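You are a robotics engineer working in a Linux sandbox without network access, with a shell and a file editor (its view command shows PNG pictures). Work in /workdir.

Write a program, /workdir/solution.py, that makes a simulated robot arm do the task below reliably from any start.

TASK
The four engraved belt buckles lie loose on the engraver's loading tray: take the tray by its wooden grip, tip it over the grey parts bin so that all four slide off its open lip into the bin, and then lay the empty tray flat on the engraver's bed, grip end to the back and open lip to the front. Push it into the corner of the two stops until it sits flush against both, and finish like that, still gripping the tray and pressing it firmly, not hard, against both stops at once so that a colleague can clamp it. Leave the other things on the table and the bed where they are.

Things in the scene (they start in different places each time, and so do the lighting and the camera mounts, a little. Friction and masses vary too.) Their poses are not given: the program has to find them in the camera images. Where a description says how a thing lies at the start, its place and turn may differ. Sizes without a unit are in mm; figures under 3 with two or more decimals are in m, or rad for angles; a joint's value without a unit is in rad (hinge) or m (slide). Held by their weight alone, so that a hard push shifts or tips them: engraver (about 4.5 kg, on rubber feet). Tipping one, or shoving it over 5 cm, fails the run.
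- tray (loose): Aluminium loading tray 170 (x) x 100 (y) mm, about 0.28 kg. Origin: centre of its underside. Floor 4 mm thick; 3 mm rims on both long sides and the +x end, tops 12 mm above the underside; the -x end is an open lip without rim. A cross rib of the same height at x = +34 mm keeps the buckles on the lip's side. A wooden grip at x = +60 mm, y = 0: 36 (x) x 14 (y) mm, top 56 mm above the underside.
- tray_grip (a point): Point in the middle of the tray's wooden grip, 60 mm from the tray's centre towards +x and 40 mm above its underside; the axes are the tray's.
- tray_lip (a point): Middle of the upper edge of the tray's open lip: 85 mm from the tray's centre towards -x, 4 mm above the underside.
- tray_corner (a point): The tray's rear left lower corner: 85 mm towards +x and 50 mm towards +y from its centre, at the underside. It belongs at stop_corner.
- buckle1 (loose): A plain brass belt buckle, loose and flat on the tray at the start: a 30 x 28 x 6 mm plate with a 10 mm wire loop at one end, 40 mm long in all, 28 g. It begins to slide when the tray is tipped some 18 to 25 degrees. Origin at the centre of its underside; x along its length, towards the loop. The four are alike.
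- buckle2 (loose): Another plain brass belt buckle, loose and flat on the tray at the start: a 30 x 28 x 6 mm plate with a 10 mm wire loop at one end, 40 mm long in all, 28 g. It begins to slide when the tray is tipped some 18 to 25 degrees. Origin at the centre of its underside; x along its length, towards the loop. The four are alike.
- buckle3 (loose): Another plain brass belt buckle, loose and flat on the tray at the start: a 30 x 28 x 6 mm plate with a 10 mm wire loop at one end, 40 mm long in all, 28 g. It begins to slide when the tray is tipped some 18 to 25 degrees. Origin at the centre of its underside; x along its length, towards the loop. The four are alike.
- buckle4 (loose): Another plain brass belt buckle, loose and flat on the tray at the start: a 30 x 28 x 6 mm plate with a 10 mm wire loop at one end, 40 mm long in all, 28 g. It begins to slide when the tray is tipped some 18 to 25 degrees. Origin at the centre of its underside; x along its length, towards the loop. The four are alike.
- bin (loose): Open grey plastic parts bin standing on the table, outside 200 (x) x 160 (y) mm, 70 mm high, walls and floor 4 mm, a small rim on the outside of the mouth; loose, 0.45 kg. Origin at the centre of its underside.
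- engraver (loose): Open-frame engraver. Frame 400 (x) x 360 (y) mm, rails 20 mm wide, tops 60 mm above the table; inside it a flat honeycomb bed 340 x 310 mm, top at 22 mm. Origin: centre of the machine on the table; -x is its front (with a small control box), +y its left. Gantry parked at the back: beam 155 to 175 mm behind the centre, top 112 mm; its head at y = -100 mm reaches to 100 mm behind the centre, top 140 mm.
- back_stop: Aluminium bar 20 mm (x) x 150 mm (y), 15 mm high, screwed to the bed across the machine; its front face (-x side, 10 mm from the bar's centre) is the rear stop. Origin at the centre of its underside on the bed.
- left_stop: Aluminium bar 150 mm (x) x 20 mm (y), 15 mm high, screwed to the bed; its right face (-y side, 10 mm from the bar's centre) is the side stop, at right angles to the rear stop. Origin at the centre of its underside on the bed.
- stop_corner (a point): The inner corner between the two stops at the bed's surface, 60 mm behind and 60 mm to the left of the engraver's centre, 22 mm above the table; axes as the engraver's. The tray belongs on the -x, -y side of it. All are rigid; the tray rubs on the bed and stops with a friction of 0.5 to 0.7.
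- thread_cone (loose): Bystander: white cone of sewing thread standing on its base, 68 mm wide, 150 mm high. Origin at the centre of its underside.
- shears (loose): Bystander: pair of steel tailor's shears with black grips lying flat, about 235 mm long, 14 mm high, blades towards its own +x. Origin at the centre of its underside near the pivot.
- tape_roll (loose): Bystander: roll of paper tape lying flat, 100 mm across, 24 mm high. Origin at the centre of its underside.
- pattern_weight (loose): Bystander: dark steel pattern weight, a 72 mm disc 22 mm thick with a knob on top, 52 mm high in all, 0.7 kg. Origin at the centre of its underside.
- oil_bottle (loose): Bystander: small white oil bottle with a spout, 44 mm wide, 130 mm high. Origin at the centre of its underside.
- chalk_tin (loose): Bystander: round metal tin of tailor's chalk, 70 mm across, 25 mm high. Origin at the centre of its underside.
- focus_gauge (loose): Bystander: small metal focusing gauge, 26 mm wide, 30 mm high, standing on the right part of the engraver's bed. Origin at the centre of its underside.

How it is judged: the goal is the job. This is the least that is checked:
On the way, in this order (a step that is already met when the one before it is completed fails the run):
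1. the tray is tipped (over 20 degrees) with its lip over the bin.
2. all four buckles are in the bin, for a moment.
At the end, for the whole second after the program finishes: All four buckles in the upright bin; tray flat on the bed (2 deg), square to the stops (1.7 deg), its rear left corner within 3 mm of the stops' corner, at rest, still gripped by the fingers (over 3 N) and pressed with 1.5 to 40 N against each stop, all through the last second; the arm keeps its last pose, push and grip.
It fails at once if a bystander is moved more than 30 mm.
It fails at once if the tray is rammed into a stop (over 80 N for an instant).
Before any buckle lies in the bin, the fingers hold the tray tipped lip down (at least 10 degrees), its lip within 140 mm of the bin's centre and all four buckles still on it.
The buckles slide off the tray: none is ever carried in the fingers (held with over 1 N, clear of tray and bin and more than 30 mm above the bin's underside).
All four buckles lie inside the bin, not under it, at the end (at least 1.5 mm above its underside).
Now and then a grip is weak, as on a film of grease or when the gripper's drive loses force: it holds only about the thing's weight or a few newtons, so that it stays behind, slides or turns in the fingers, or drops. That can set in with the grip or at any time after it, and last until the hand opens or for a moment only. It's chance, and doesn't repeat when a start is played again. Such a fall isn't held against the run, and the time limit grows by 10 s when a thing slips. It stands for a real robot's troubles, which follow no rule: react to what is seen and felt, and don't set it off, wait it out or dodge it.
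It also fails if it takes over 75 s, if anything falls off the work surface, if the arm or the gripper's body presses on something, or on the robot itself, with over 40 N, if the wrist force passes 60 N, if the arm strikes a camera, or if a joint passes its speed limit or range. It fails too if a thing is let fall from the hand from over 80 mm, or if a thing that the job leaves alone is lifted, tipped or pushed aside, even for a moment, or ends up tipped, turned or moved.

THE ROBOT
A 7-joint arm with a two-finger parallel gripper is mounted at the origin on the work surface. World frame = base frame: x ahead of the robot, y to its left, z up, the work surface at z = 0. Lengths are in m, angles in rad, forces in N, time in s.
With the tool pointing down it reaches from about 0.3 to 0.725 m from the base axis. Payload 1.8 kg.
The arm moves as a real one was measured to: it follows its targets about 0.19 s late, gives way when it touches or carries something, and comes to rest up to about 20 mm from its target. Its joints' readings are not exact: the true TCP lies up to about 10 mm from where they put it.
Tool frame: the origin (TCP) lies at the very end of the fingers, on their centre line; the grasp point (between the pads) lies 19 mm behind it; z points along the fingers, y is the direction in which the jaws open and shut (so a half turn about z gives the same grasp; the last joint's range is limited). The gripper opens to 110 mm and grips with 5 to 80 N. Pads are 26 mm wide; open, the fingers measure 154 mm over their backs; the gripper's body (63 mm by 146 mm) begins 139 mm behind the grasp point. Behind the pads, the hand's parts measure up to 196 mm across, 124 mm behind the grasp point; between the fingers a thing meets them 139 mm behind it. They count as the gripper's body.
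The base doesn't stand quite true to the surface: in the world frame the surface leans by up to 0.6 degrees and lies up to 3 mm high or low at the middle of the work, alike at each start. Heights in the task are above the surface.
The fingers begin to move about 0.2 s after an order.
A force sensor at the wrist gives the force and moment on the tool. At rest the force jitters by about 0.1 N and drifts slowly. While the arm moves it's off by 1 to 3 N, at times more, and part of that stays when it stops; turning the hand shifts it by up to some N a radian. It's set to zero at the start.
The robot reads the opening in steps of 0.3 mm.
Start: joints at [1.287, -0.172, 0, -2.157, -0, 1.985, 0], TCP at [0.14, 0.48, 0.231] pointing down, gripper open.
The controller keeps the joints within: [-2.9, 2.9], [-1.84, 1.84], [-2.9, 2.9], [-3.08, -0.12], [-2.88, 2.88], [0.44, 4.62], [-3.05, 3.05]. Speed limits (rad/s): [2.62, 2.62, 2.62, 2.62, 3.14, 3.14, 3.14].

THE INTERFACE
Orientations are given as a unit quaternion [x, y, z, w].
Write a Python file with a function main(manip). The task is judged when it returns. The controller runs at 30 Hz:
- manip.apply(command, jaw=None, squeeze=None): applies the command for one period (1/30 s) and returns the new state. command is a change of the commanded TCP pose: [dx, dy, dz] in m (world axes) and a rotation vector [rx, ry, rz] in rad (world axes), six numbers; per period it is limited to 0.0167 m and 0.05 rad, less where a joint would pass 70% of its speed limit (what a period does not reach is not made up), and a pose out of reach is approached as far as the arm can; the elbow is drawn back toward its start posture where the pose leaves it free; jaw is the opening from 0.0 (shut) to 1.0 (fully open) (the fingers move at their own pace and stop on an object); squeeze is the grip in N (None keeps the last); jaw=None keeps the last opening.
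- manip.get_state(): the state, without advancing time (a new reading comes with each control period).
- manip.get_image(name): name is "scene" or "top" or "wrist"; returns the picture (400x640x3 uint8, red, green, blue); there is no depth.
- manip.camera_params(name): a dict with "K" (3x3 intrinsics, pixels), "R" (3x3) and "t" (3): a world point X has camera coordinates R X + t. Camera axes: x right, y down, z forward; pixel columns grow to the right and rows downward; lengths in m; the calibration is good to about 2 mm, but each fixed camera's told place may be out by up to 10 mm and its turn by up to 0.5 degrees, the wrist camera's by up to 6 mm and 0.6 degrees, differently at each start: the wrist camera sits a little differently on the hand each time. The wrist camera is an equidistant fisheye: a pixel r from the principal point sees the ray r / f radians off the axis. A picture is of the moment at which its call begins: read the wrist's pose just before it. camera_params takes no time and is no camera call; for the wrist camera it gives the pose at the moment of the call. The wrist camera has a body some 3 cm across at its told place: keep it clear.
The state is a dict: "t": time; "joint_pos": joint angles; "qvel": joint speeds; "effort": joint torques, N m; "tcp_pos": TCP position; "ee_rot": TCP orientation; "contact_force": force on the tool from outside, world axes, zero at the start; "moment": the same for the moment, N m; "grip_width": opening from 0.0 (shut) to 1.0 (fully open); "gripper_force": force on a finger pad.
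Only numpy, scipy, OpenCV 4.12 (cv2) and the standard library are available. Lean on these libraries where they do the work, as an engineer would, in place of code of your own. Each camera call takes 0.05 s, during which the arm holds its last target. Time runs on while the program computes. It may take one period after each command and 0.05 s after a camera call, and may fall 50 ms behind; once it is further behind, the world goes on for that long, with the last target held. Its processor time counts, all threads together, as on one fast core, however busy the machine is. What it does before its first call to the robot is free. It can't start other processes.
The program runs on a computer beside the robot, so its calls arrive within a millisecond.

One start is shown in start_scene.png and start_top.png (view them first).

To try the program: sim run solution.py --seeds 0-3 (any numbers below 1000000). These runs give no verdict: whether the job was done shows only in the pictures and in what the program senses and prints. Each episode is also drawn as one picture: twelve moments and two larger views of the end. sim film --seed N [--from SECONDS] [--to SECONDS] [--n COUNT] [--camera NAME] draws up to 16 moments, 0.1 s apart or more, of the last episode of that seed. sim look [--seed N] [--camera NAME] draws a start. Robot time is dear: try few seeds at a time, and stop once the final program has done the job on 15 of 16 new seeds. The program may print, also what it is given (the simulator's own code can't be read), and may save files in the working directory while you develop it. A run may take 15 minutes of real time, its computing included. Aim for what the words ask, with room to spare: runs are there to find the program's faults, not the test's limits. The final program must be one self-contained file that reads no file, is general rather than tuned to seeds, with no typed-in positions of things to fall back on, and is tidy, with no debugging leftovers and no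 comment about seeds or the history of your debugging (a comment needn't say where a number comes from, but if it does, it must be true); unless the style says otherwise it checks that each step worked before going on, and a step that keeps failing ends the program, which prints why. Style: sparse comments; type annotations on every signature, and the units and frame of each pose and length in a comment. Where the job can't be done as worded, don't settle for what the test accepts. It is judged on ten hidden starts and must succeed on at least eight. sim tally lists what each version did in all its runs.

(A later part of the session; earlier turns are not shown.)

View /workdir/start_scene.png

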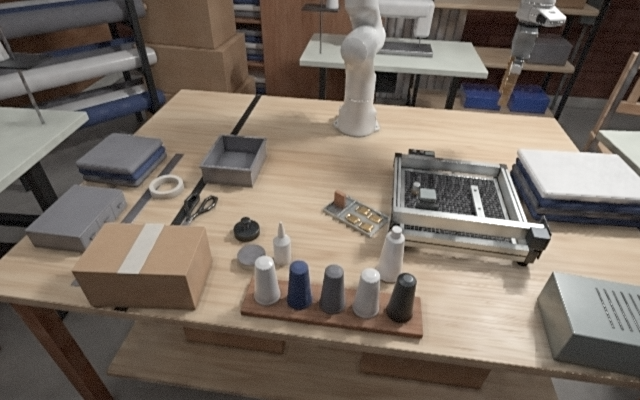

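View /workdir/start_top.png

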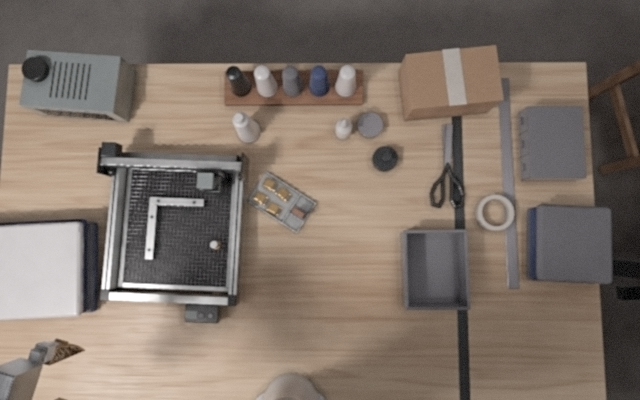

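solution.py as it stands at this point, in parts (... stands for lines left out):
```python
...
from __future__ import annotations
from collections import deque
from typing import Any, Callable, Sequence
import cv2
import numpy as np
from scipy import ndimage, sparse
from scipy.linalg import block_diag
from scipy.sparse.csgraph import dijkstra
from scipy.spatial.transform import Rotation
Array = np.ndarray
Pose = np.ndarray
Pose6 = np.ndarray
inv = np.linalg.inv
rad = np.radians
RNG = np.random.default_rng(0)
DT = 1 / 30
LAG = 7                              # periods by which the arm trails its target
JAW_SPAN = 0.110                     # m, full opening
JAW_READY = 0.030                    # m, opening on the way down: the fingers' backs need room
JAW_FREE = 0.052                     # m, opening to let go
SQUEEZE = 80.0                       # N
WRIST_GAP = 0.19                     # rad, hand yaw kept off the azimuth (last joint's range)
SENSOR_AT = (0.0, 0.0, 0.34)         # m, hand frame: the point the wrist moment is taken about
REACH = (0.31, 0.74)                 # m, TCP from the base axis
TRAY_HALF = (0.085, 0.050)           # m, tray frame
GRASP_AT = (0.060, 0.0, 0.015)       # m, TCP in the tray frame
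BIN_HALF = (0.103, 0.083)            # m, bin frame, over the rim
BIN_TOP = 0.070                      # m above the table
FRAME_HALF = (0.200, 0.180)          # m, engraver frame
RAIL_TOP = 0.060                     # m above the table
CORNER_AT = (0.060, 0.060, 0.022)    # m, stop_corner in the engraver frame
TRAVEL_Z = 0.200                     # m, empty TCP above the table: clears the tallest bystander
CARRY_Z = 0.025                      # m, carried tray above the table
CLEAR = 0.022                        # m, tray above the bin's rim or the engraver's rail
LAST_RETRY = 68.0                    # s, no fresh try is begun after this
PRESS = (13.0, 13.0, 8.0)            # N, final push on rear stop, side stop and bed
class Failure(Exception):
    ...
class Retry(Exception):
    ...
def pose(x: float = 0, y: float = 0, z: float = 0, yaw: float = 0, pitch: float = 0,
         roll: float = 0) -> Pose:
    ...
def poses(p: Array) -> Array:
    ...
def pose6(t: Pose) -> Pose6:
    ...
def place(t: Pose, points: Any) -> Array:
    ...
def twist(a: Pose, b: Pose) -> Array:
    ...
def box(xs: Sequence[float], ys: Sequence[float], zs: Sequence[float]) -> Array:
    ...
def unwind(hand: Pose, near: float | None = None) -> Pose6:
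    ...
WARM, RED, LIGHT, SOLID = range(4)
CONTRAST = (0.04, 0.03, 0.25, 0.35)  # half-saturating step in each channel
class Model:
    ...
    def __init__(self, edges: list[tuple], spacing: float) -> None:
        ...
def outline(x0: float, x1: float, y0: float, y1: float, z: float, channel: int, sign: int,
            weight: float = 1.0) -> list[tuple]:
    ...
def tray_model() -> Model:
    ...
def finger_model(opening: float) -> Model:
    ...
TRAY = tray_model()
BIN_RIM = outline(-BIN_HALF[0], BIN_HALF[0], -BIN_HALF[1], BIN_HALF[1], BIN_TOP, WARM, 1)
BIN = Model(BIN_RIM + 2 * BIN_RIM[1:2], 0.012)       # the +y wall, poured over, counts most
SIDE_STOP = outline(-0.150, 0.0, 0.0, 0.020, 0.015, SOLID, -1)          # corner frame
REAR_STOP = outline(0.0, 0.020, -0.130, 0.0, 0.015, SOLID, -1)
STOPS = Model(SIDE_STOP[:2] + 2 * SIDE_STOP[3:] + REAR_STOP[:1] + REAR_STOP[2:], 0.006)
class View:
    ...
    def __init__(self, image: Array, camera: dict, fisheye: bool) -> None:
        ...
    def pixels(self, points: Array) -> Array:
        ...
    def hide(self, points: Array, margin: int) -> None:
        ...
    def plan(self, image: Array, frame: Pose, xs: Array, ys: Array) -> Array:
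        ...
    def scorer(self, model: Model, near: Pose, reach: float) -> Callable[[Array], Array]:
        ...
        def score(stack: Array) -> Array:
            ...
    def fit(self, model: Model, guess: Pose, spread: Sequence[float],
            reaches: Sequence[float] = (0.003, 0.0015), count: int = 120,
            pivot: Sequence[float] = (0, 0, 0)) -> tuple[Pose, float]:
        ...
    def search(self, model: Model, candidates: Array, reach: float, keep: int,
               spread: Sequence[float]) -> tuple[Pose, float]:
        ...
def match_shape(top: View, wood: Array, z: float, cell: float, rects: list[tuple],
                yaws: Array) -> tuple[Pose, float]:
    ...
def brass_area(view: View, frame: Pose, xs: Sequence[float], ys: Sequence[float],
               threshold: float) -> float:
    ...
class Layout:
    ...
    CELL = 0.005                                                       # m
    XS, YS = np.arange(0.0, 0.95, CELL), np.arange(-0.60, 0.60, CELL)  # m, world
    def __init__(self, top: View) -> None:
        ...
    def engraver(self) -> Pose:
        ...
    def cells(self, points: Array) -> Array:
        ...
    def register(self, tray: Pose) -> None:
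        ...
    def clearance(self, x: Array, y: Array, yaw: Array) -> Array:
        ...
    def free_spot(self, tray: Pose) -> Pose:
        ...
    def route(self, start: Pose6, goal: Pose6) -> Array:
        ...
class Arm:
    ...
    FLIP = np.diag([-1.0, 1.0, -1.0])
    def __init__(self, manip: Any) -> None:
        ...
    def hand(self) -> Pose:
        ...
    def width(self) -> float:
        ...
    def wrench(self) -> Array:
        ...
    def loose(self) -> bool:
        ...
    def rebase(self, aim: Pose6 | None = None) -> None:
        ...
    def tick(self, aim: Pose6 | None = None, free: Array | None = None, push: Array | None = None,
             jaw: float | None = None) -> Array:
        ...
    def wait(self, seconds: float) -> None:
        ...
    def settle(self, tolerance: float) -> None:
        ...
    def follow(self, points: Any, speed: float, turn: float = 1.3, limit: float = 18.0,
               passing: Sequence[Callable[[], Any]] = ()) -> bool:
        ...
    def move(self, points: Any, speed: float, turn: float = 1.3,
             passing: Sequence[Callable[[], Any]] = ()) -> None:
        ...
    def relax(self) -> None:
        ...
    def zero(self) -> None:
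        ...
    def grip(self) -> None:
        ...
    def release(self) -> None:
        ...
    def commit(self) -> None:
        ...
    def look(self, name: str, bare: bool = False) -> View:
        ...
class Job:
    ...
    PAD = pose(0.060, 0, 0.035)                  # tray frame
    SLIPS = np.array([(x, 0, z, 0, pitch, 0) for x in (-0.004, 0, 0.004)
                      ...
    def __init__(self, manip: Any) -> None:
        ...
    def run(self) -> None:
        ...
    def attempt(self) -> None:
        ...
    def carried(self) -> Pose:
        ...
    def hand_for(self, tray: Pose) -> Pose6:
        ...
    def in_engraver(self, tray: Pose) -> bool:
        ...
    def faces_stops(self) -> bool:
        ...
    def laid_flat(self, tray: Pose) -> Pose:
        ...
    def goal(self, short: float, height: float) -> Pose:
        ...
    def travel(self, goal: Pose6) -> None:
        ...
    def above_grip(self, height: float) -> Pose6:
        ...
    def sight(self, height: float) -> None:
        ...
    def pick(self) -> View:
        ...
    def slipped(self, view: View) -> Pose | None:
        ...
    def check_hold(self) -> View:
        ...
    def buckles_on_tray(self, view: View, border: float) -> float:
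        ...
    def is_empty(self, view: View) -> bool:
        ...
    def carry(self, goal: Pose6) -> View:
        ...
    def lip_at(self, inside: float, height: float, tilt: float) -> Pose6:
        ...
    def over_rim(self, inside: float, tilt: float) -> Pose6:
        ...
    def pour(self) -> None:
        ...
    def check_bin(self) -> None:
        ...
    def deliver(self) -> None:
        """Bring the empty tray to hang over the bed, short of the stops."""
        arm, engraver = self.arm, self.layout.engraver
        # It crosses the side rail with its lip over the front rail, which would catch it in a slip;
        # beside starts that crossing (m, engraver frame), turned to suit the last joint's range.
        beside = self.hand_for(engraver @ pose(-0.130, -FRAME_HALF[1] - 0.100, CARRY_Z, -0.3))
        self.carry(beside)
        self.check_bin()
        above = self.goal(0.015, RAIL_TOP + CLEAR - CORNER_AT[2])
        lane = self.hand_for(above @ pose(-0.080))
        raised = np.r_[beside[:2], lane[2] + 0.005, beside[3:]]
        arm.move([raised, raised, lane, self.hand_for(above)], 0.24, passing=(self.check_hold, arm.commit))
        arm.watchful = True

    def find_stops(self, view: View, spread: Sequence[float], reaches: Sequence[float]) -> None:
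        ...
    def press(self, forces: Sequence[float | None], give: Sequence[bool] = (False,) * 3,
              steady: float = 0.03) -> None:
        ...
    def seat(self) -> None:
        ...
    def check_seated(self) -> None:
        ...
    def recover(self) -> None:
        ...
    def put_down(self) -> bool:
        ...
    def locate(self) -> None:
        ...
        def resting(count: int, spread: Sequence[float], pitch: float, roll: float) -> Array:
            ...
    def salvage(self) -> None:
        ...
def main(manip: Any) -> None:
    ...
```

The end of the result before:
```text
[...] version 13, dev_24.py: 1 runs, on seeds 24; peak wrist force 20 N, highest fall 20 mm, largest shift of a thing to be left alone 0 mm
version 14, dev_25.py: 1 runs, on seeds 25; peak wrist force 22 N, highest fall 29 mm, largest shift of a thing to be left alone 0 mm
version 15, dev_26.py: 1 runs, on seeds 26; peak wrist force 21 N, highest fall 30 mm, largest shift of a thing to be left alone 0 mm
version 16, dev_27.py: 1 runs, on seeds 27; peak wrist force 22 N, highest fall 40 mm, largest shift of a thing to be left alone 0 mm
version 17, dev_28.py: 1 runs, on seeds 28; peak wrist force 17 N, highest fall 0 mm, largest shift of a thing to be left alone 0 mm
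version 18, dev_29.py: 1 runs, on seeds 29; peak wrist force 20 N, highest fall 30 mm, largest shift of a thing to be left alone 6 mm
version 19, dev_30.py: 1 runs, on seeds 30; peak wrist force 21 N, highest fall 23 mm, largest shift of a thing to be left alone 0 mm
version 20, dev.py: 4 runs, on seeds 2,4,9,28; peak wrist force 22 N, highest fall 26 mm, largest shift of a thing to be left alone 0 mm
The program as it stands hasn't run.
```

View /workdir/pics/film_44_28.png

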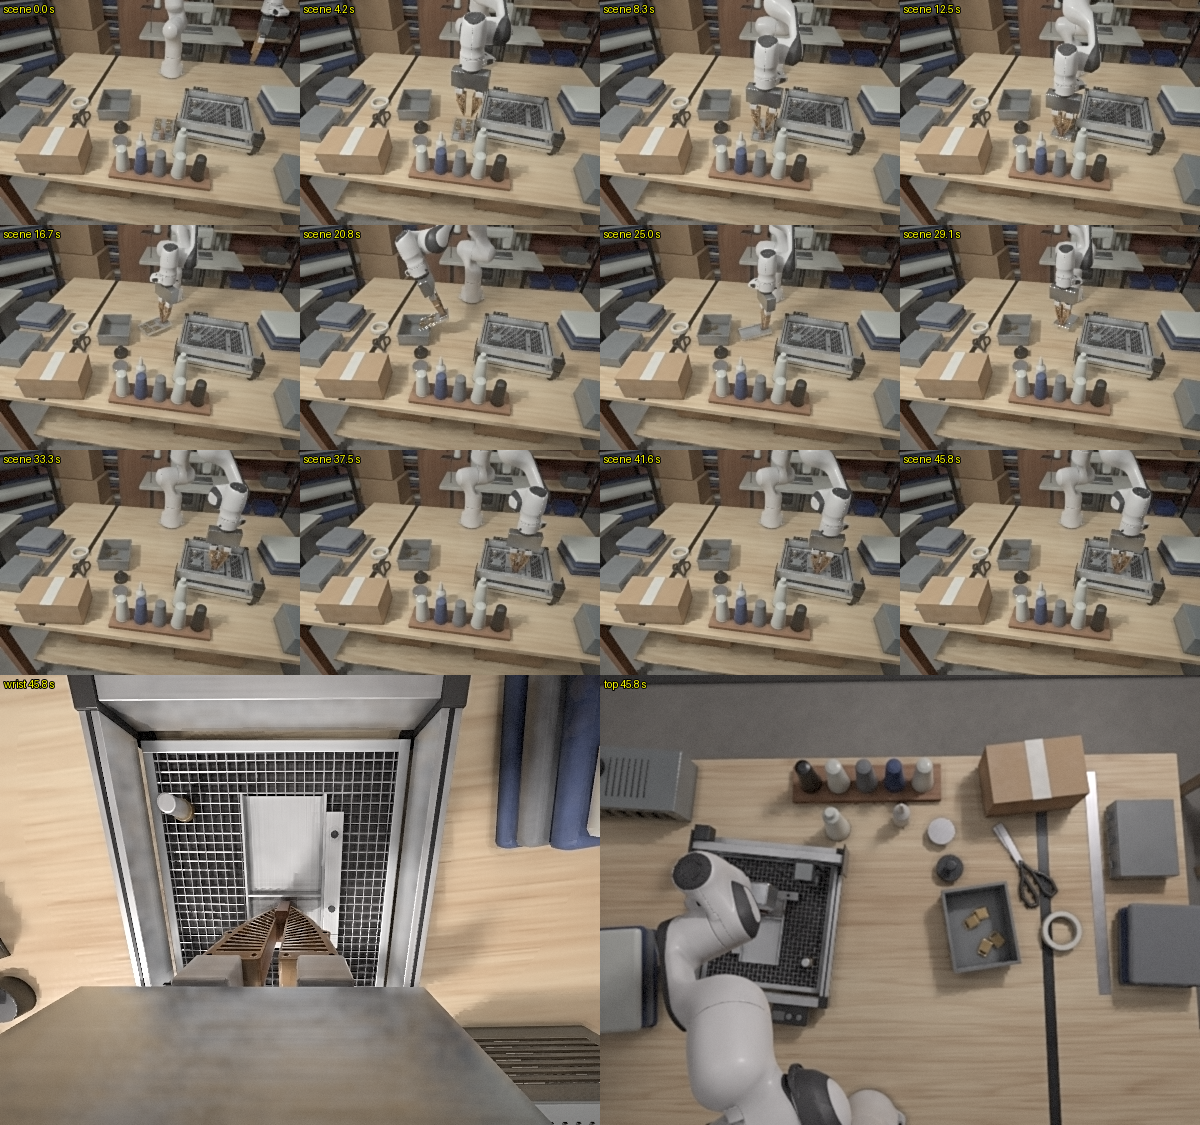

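```bash
cd /workdir && cat > az.py <<'E'
import glob,pickle,numpy as np,os
from solution import *
seen=set()
for f in sorted(glob.glob('log/r*.pkl'),key=os.path.getmtime):
    try: L,I=pickle.load(open(f,'rb'))
    except Exception: continue
    t=[i for i in I if i[0]=='top']
    if not t: continue
    k=tuple(np.round(t[0][2]['t'],5))
    if k in seen: continue
    seen.add(k)
    try: l=Layout(View(t[0][3],t[0][2],False))
    except Exception as e: print(e); continue
    h=pose6(l.engraver@pose(-0.130,-FRAME_HALF[1]-0.1,CARRY_Z,-0.3)@pose(*GRASP_AT))
    g=pose6(l.corner@pose(-.025,-.05))
    print(pose6(l.engraver)[[0,1,3]].round(3),'beside turn',round(h[3]-np.arctan2(h[1],h[0]),3),'r',round(np.hypot(*h[:2]),3),'goal turn',round(g[3]-np.arctan2(g[1],g[0]),3),'r',round(np.hypot(*g[:2]),3))
E
python3 az.py
```

```text
[ 0.427  0.318 -0.008] beside turn -0.366 r 0.353 goal turn -0.624 r 0.567
[0.454 0.307 0.016] beside turn -0.305 r 0.387 goal turn -0.56 r 0.583
[ 0.474  0.312 -0.073] beside turn -0.427 r 0.38 goal turn -0.633 r 0.601
[ 0.568  0.276 -0.01 ] beside turn -0.268 r 0.493 goal turn -0.452 r 0.668
[ 0.513  0.283 -0.109] beside turn -0.397 r 0.408 goal turn -0.595 r 0.62
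[0.498 0.31  0.018] beside turn -0.306 r 0.43 goal turn -0.523 r 0.621
[ 0.505  0.295 -0.057] beside turn -0.362 r 0.415 goal turn -0.568 r 0.619
[0.467 0.331 0.065] beside turn -0.305 r 0.415 goal turn -0.535 r 0.608
[ 0.506  0.266 -0.081] beside turn -0.32 r 0.41 goal turn -0.548 r 0.607
[0.55  0.257 0.008] beside turn -0.206 r 0.482 goal turn -0.42 r 0.643
[ 0.441  0.27  -0.06 ] beside turn -0.294 r 0.351 goal turn -0.587 r 0.551
[0.481 0.281 0.006] beside turn -0.253 r 0.411 goal turn -0.508 r 0.593
[ 0.46   0.302 -0.093] beside turn -0.427 r 0.36 goal turn -0.65 r 0.584
[ 0.454  0.265 -0.066] beside turn -0.292 r 0.363 goal turn -0.575 r 0.56
[0.54  0.255 0.009] beside turn -0.199 r 0.472 goal turn -0.423 r 0.633
[0.464 0.308 0.006] beside turn -0.319 r 0.393 goal turn -0.562 r 0.592
[ 0.504  0.291 -0.025] beside turn -0.314 r 0.424 goal turn -0.533 r 0.617
[0.458 0.316 0.046] beside turn -0.292 r 0.399 goal turn -0.541 r 0.591
[0.581 0.276 0.021] beside turn -0.234 r 0.515 goal turn -0.415 r 0.679
[ 0.492  0.263 -0.104] beside turn -0.337 r 0.39 goal turn -0.575 r 0.592
[ 0.494  0.245 -0.083] beside turn -0.268 r 0.4 goal turn -0.527 r 0.587
[0.493 0.316 0.023] beside turn -0.317 r 0.427 goal turn -0.532 r 0.621
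```

```bash
cd /workdir && python3 - <<'E'
s=open('src.py').read()
old="        beside = self.hand_for(engraver @ pose(-0.130, -FRAME_HALF[1] - 0.100, CARRY_Z, -0.3))\n"
new="        beside = engraver @ pose(-0.130, -FRAME_HALF[1] - 0.100, CARRY_Z, -0.3)\n        beside = unwind(beside @ inv(self.held), near=2 * np.pi)\n"
assert old in s
open('src.py','w').write(s.replace(old,new))
E
grep -v '#DEV' src.py > solution.py
python3 - <<'E'
import ast,re
src=open('/workdir/solution.py').read()
t=ast.parse(src)
for n in ast.walk(t):
    if isinstance(n,ast.FunctionDef):
        if n.returns is None or any(a.annotation is None and a.arg!='self' for a in n.args.args): print('unannotated',n.name)
        if len(re.findall(r'\b'+n.name+r'\b',src))<2: print('unused',n.name)
for n in t.body:
    if isinstance(n,ast.Assign):
        for x in n.targets:
            if isinstance(x,ast.Name) and len(re.findall(r'\b'+x.id+r'\b',src))<2: print('unused',x.id)
print(max(map(len,src.splitlines())), [l for l in src.splitlines() if re.search('seed|DEV|debug|open\\(',l)])
E
sim run solution.py --seeds 100-103
```

```text
unused main
107 []
seed 100: ran (38.4 s, 0.95 s of it while the program computed)
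  peaks (forces smoothed over 0.04 s; joint_speed as a share of its limit): {'wrist_N': 20.2, 'joint_speed': 0.44}
  printed:
    37.1 s: seated; corner off by 0.2 and -0.9 mm, pushing 12.6 N to the rear and 12.7 N to the left
seed 101: ran (43.03 s, 1.04 s of it while the program computed)
  peaks (forces smoothed over 0.04 s; joint_speed as a share of its limit): {'wrist_N': 19.97, 'joint_speed': 0.44}
  printed:
    41.7 s: seated; corner off by -0.0 and -0.5 mm, pushing 13.0 N to the rear and 12.8 N to the left
seed 102: ran (37.91 s, 1.23 s of it while the program computed)
  peaks (forces smoothed over 0.04 s; joint_speed as a share of its limit): {'wrist_N': 22.24, 'joint_speed': 0.47}
  printed:
    36.6 s: seated; corner off by -0.3 and -0.4 mm, pushing 12.8 N to the rear and 12.7 N to the left
seed 103: ran (38.99 s, 1.31 s of it while the program computed)
  peaks (forces smoothed over 0.04 s; joint_speed as a share of its limit): {'wrist_N': 20.99, 'joint_speed': 0.45}
  printed:
    37.7 s: seated; corner off by -0.1 and -0.7 mm, pushing 12.5 N to the rear and 12.4 N to the left
seed 100 drawn, picture: /workdir/pics/film_48_100.png
seed 101 drawn, picture: /workdir/pics/film_48_101.png
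seed 102 drawn, picture: /workdir/pics/film_48_102.png
seed 103 drawn, picture: /workdir/pics/film_48_103.png
4 run
```

View /workdir/pics/film_48_100.png

View /workdir/pics/film_48_101.png

View /workdir/pics/film_48_102.png

View /workdir/pics/film_48_103.png

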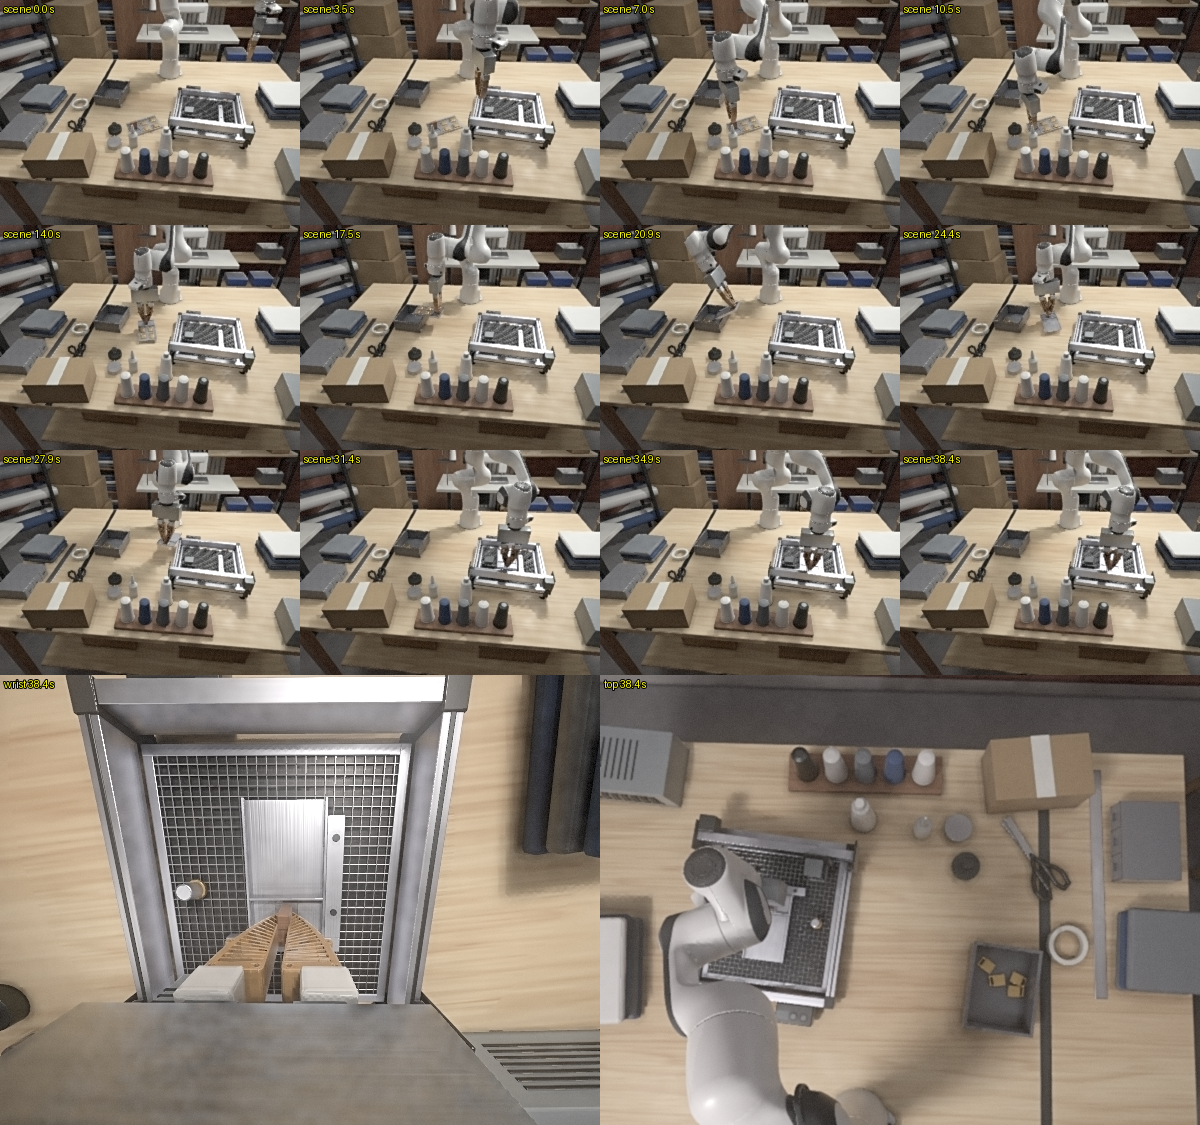

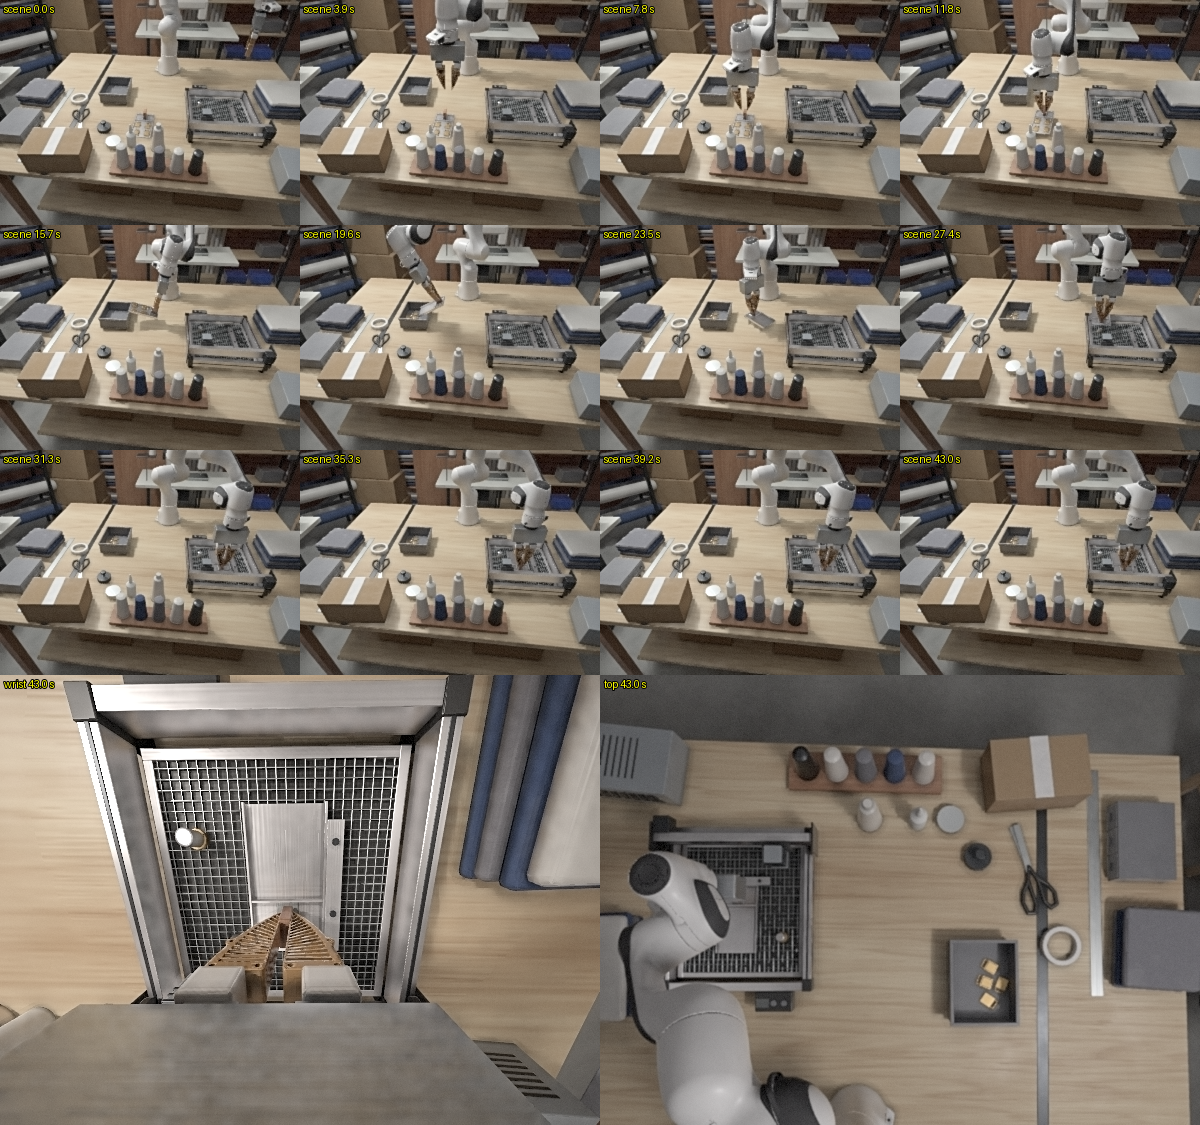

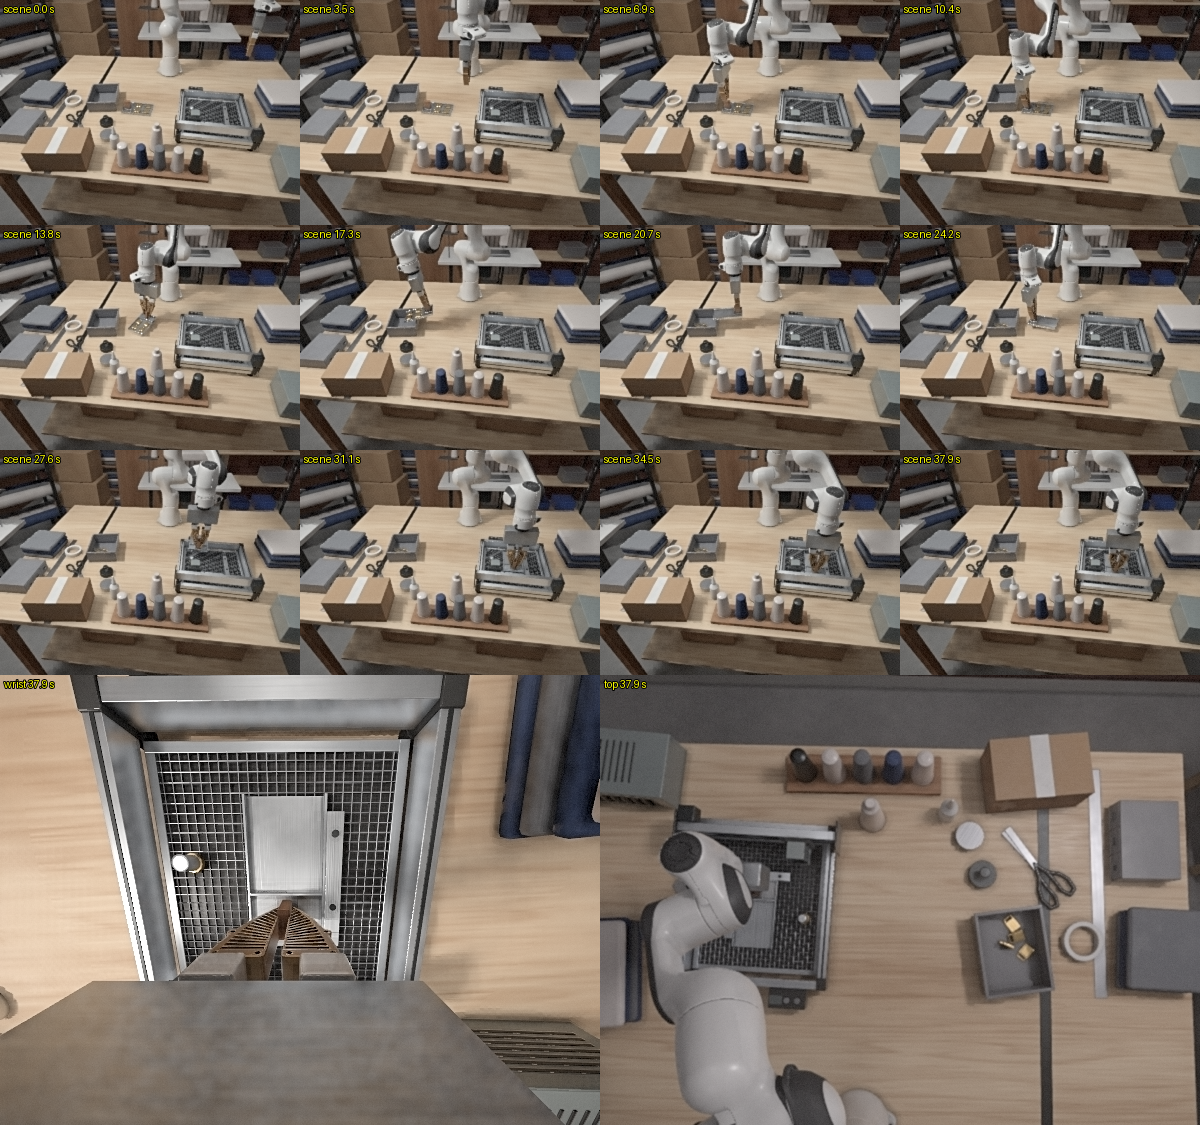

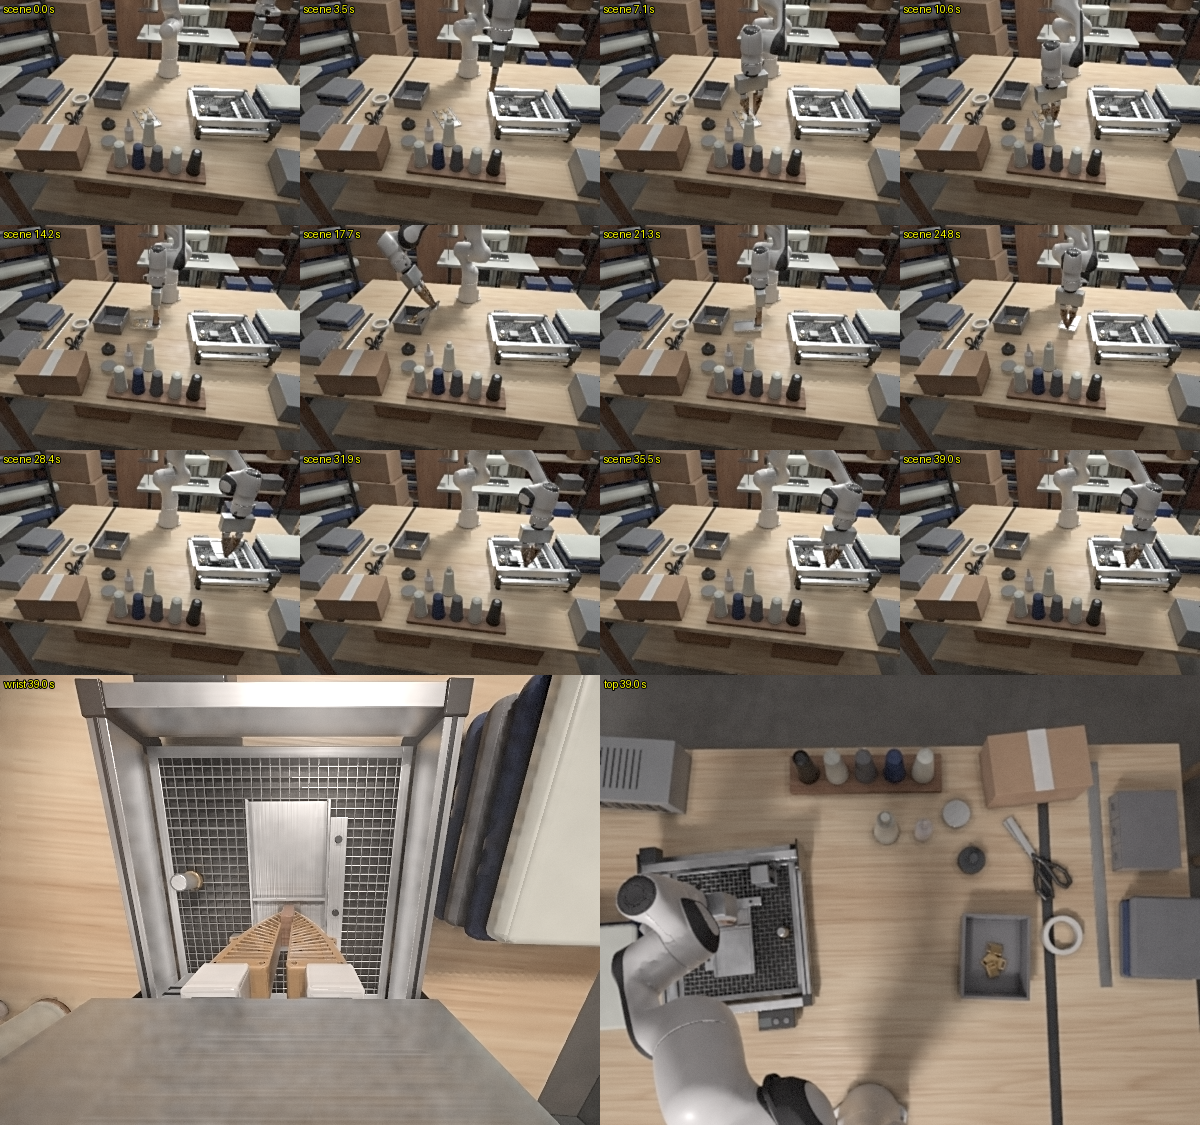

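```bash
cd /workdir && sim run solution.py --seeds 104-107; sim tally | tail -3
```

```text
seed 104: ran (40.6 s, 1.25 s of it while the program computed)
  peaks (forces smoothed over 0.04 s; joint_speed as a share of its limit): {'wrist_N': 20.76, 'joint_speed': 0.47}
  printed:
    39.3 s: seated; corner off by 0.4 and -1.1 mm, pushing 12.3 N to the rear and 12.2 N to the left
seed 105: ran (41.25 s, 1.17 s of it while the program computed)
  peaks (forces smoothed over 0.04 s; joint_speed as a share of its limit): {'wrist_N': 21.93, 'joint_speed': 0.47}
  printed:
    40.0 s: seated; corner off by 0.6 and -0.2 mm, pushing 12.4 N to the rear and 12.8 N to the left
seed 106: ran (52.85 s, 1.08 s of it while the program computed)
  peaks (forces smoothed over 0.04 s; joint_speed as a share of its limit): {'wrist_N': 20.25, 'joint_speed': 0.47}
  printed:
    10.2 s: the grip is weak
    23.8 s: the tray has slipped over the bin
    51.5 s: seated; corner off by -0.5 and -0.7 mm, pushing 12.7 N to the rear and 12.8 N to the left
seed 107: ran (42.3 s, 1.18 s of it while the program computed)
  peaks (forces smoothed over 0.04 s; joint_speed as a share of its limit): {'wrist_N': 20.87, 'joint_speed': 0.47}
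  printed:
    10.4 s: the grip is weak
    41.0 s: seated; corner off by 0.2 and -0.7 mm, pushing 12.3 N to the rear and 12.6 N to the left
seed 104 drawn, picture: /workdir/pics/film_52_104.png
seed 105 drawn, picture: /workdir/pics/film_52_105.png
seed 106 drawn, picture: /workdir/pics/film_52_106.png
seed 107 drawn, picture: /workdir/pics/film_52_107.png
4 run
version 19, dev_30.py: 1 runs, on seeds 30; peak wrist force 21 N, highest fall 23 mm, largest shift of a thing to be left alone 0 mm
version 20, dev.py: 4 runs, on seeds 2,4,9,28; peak wrist force 22 N, highest fall 26 mm, largest shift of a thing to be left alone 0 mm
version 21, solution.py as it stands: 8 runs, on seeds 100-107; peak wrist force 22 N, highest fall 31 mm, largest shift of a thing to be left alone 0 mm
```

View /workdir/pics/film_52_104.png

View /workdir/pics/film_52_105.png

View /workdir/pics/film_52_106.png

View /workdir/pics/film_52_107.png

```bash
cd /workdir && sim film --seed 106 --from 14 --to 26 --n 16 --camera wrist
```

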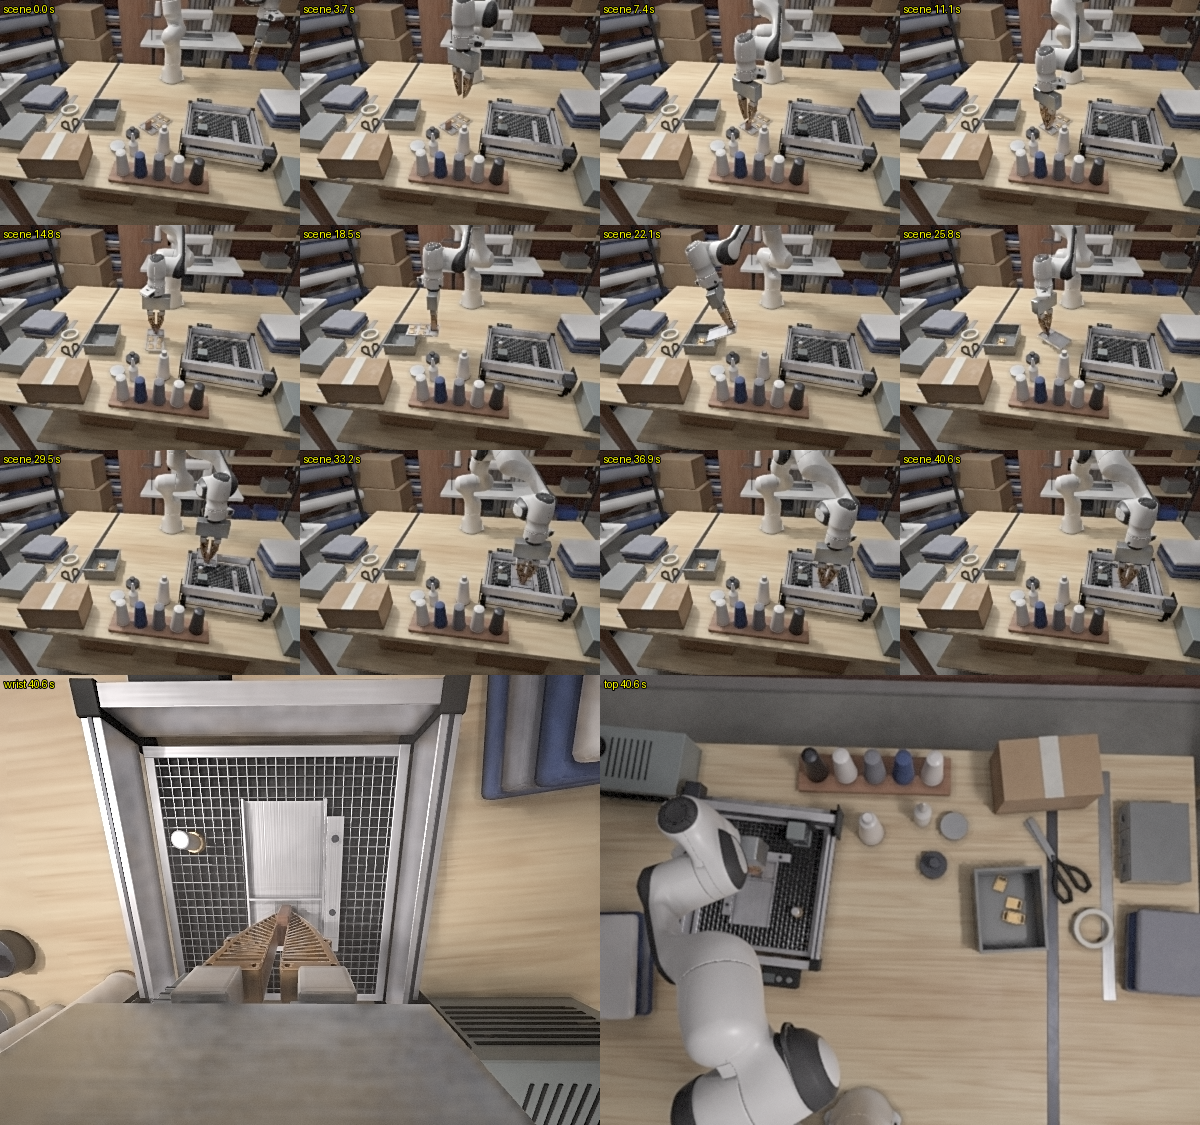

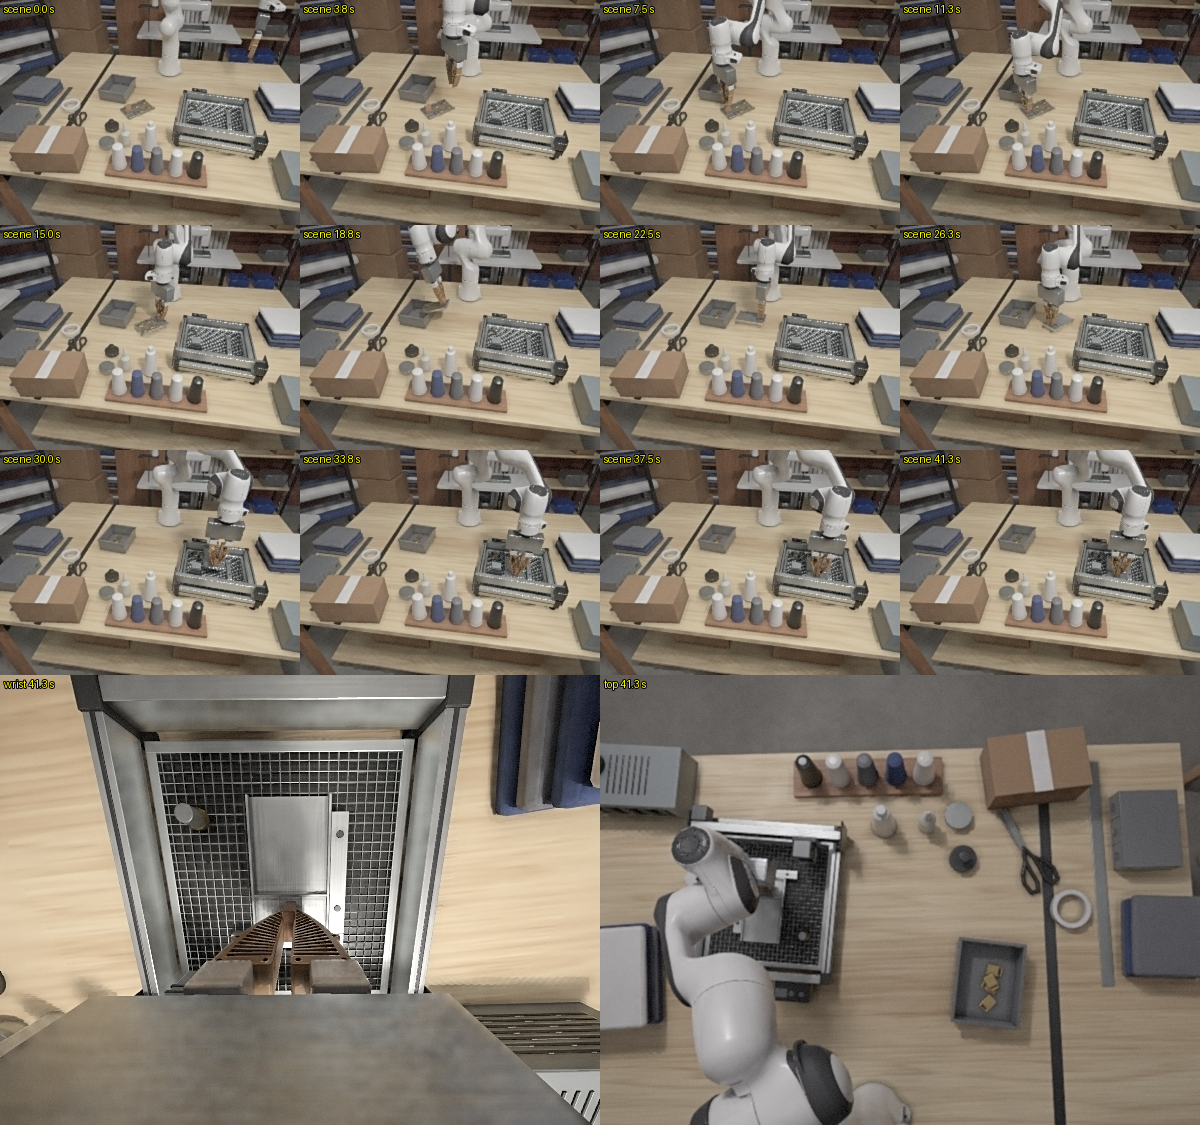

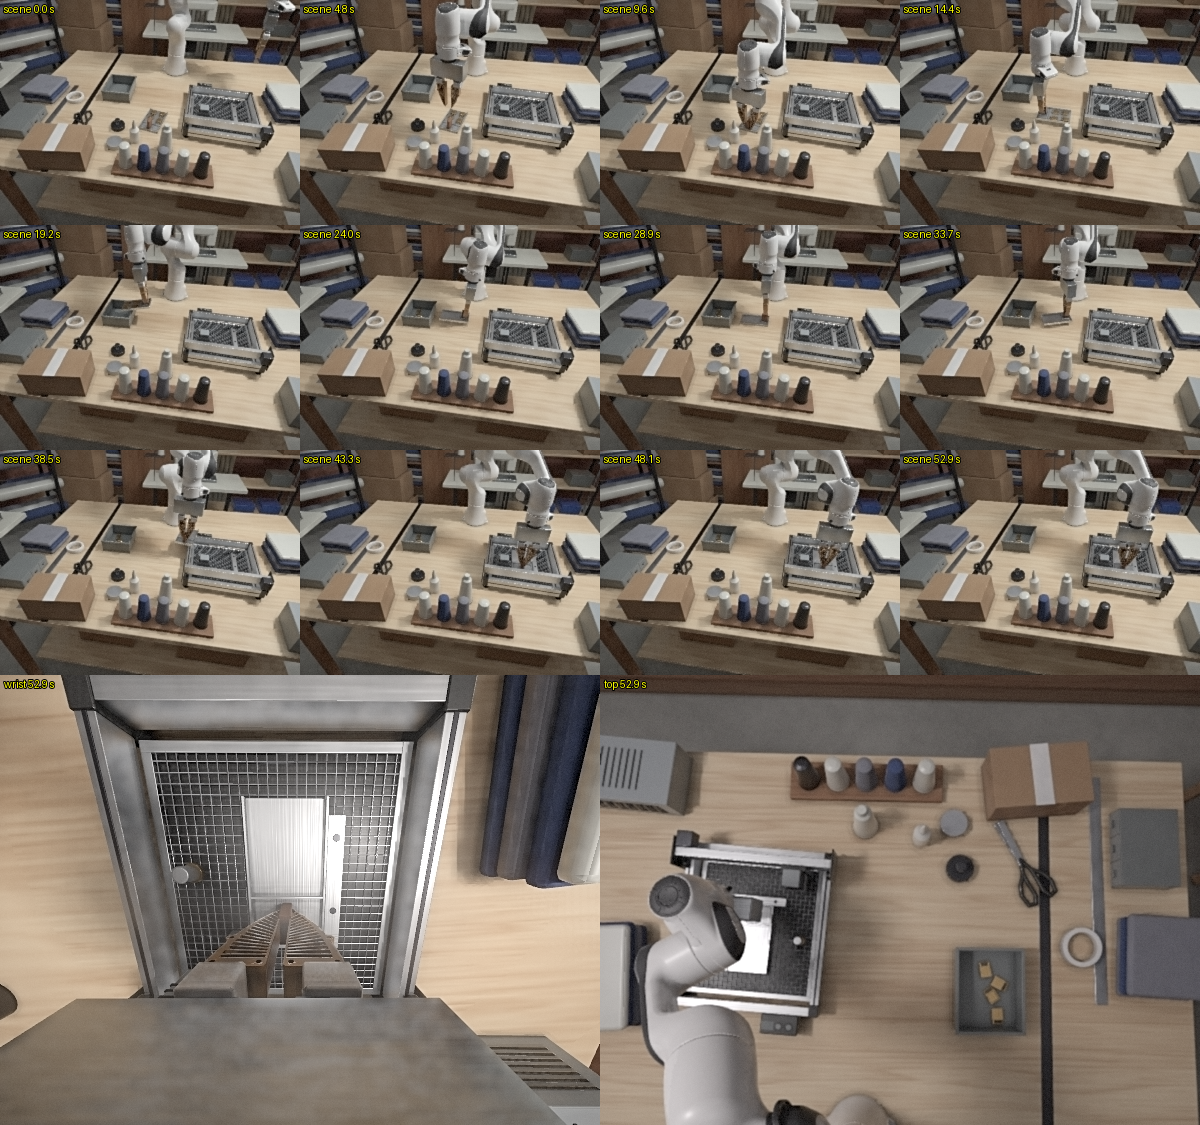

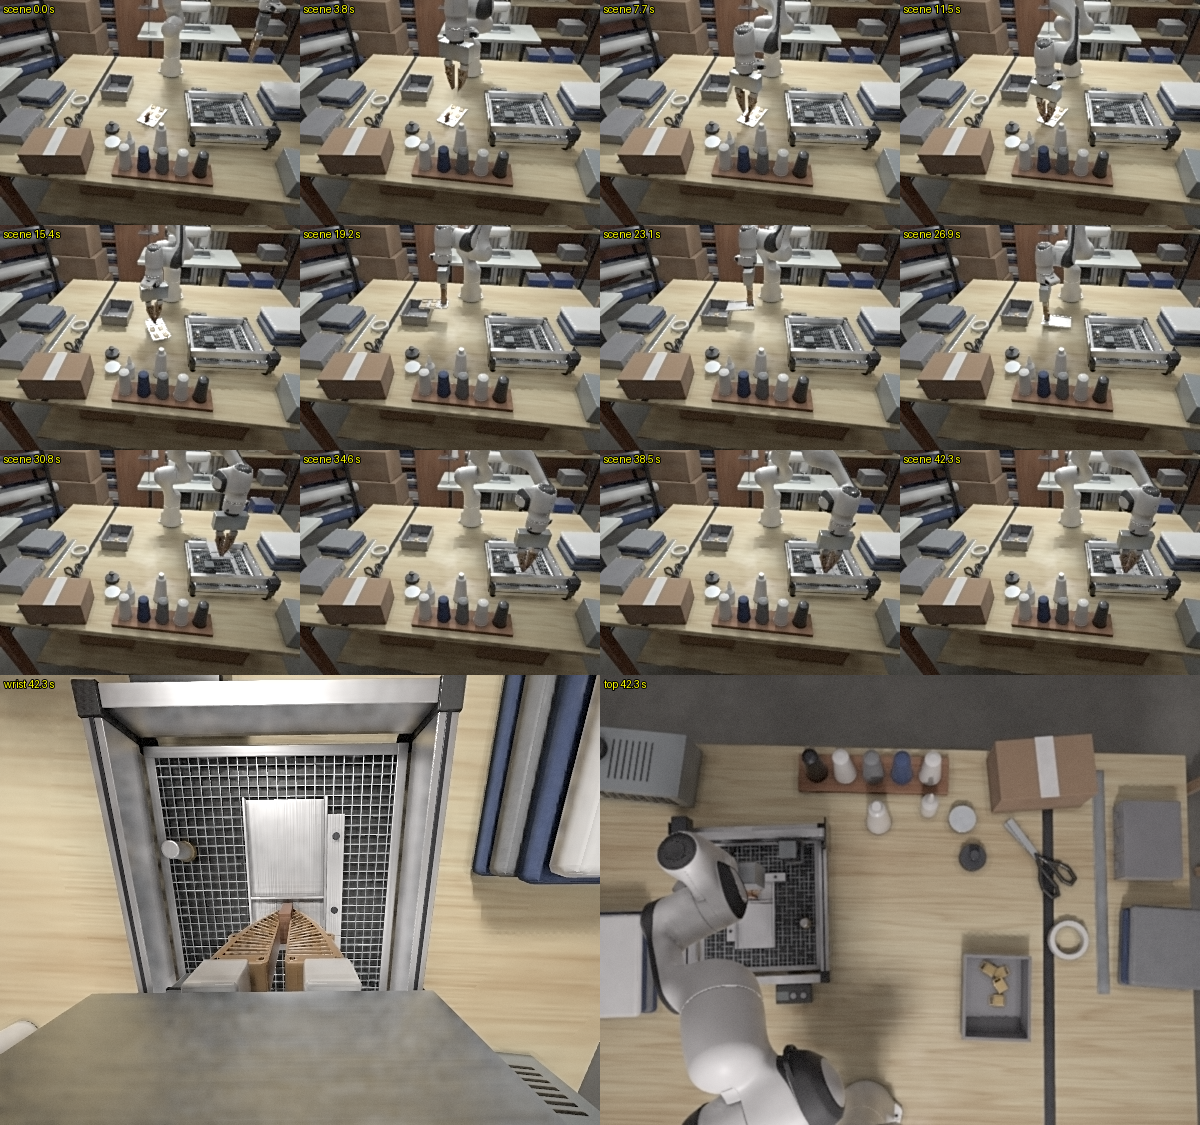

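```text
picture: /workdir/pics/part_2_106.png
```

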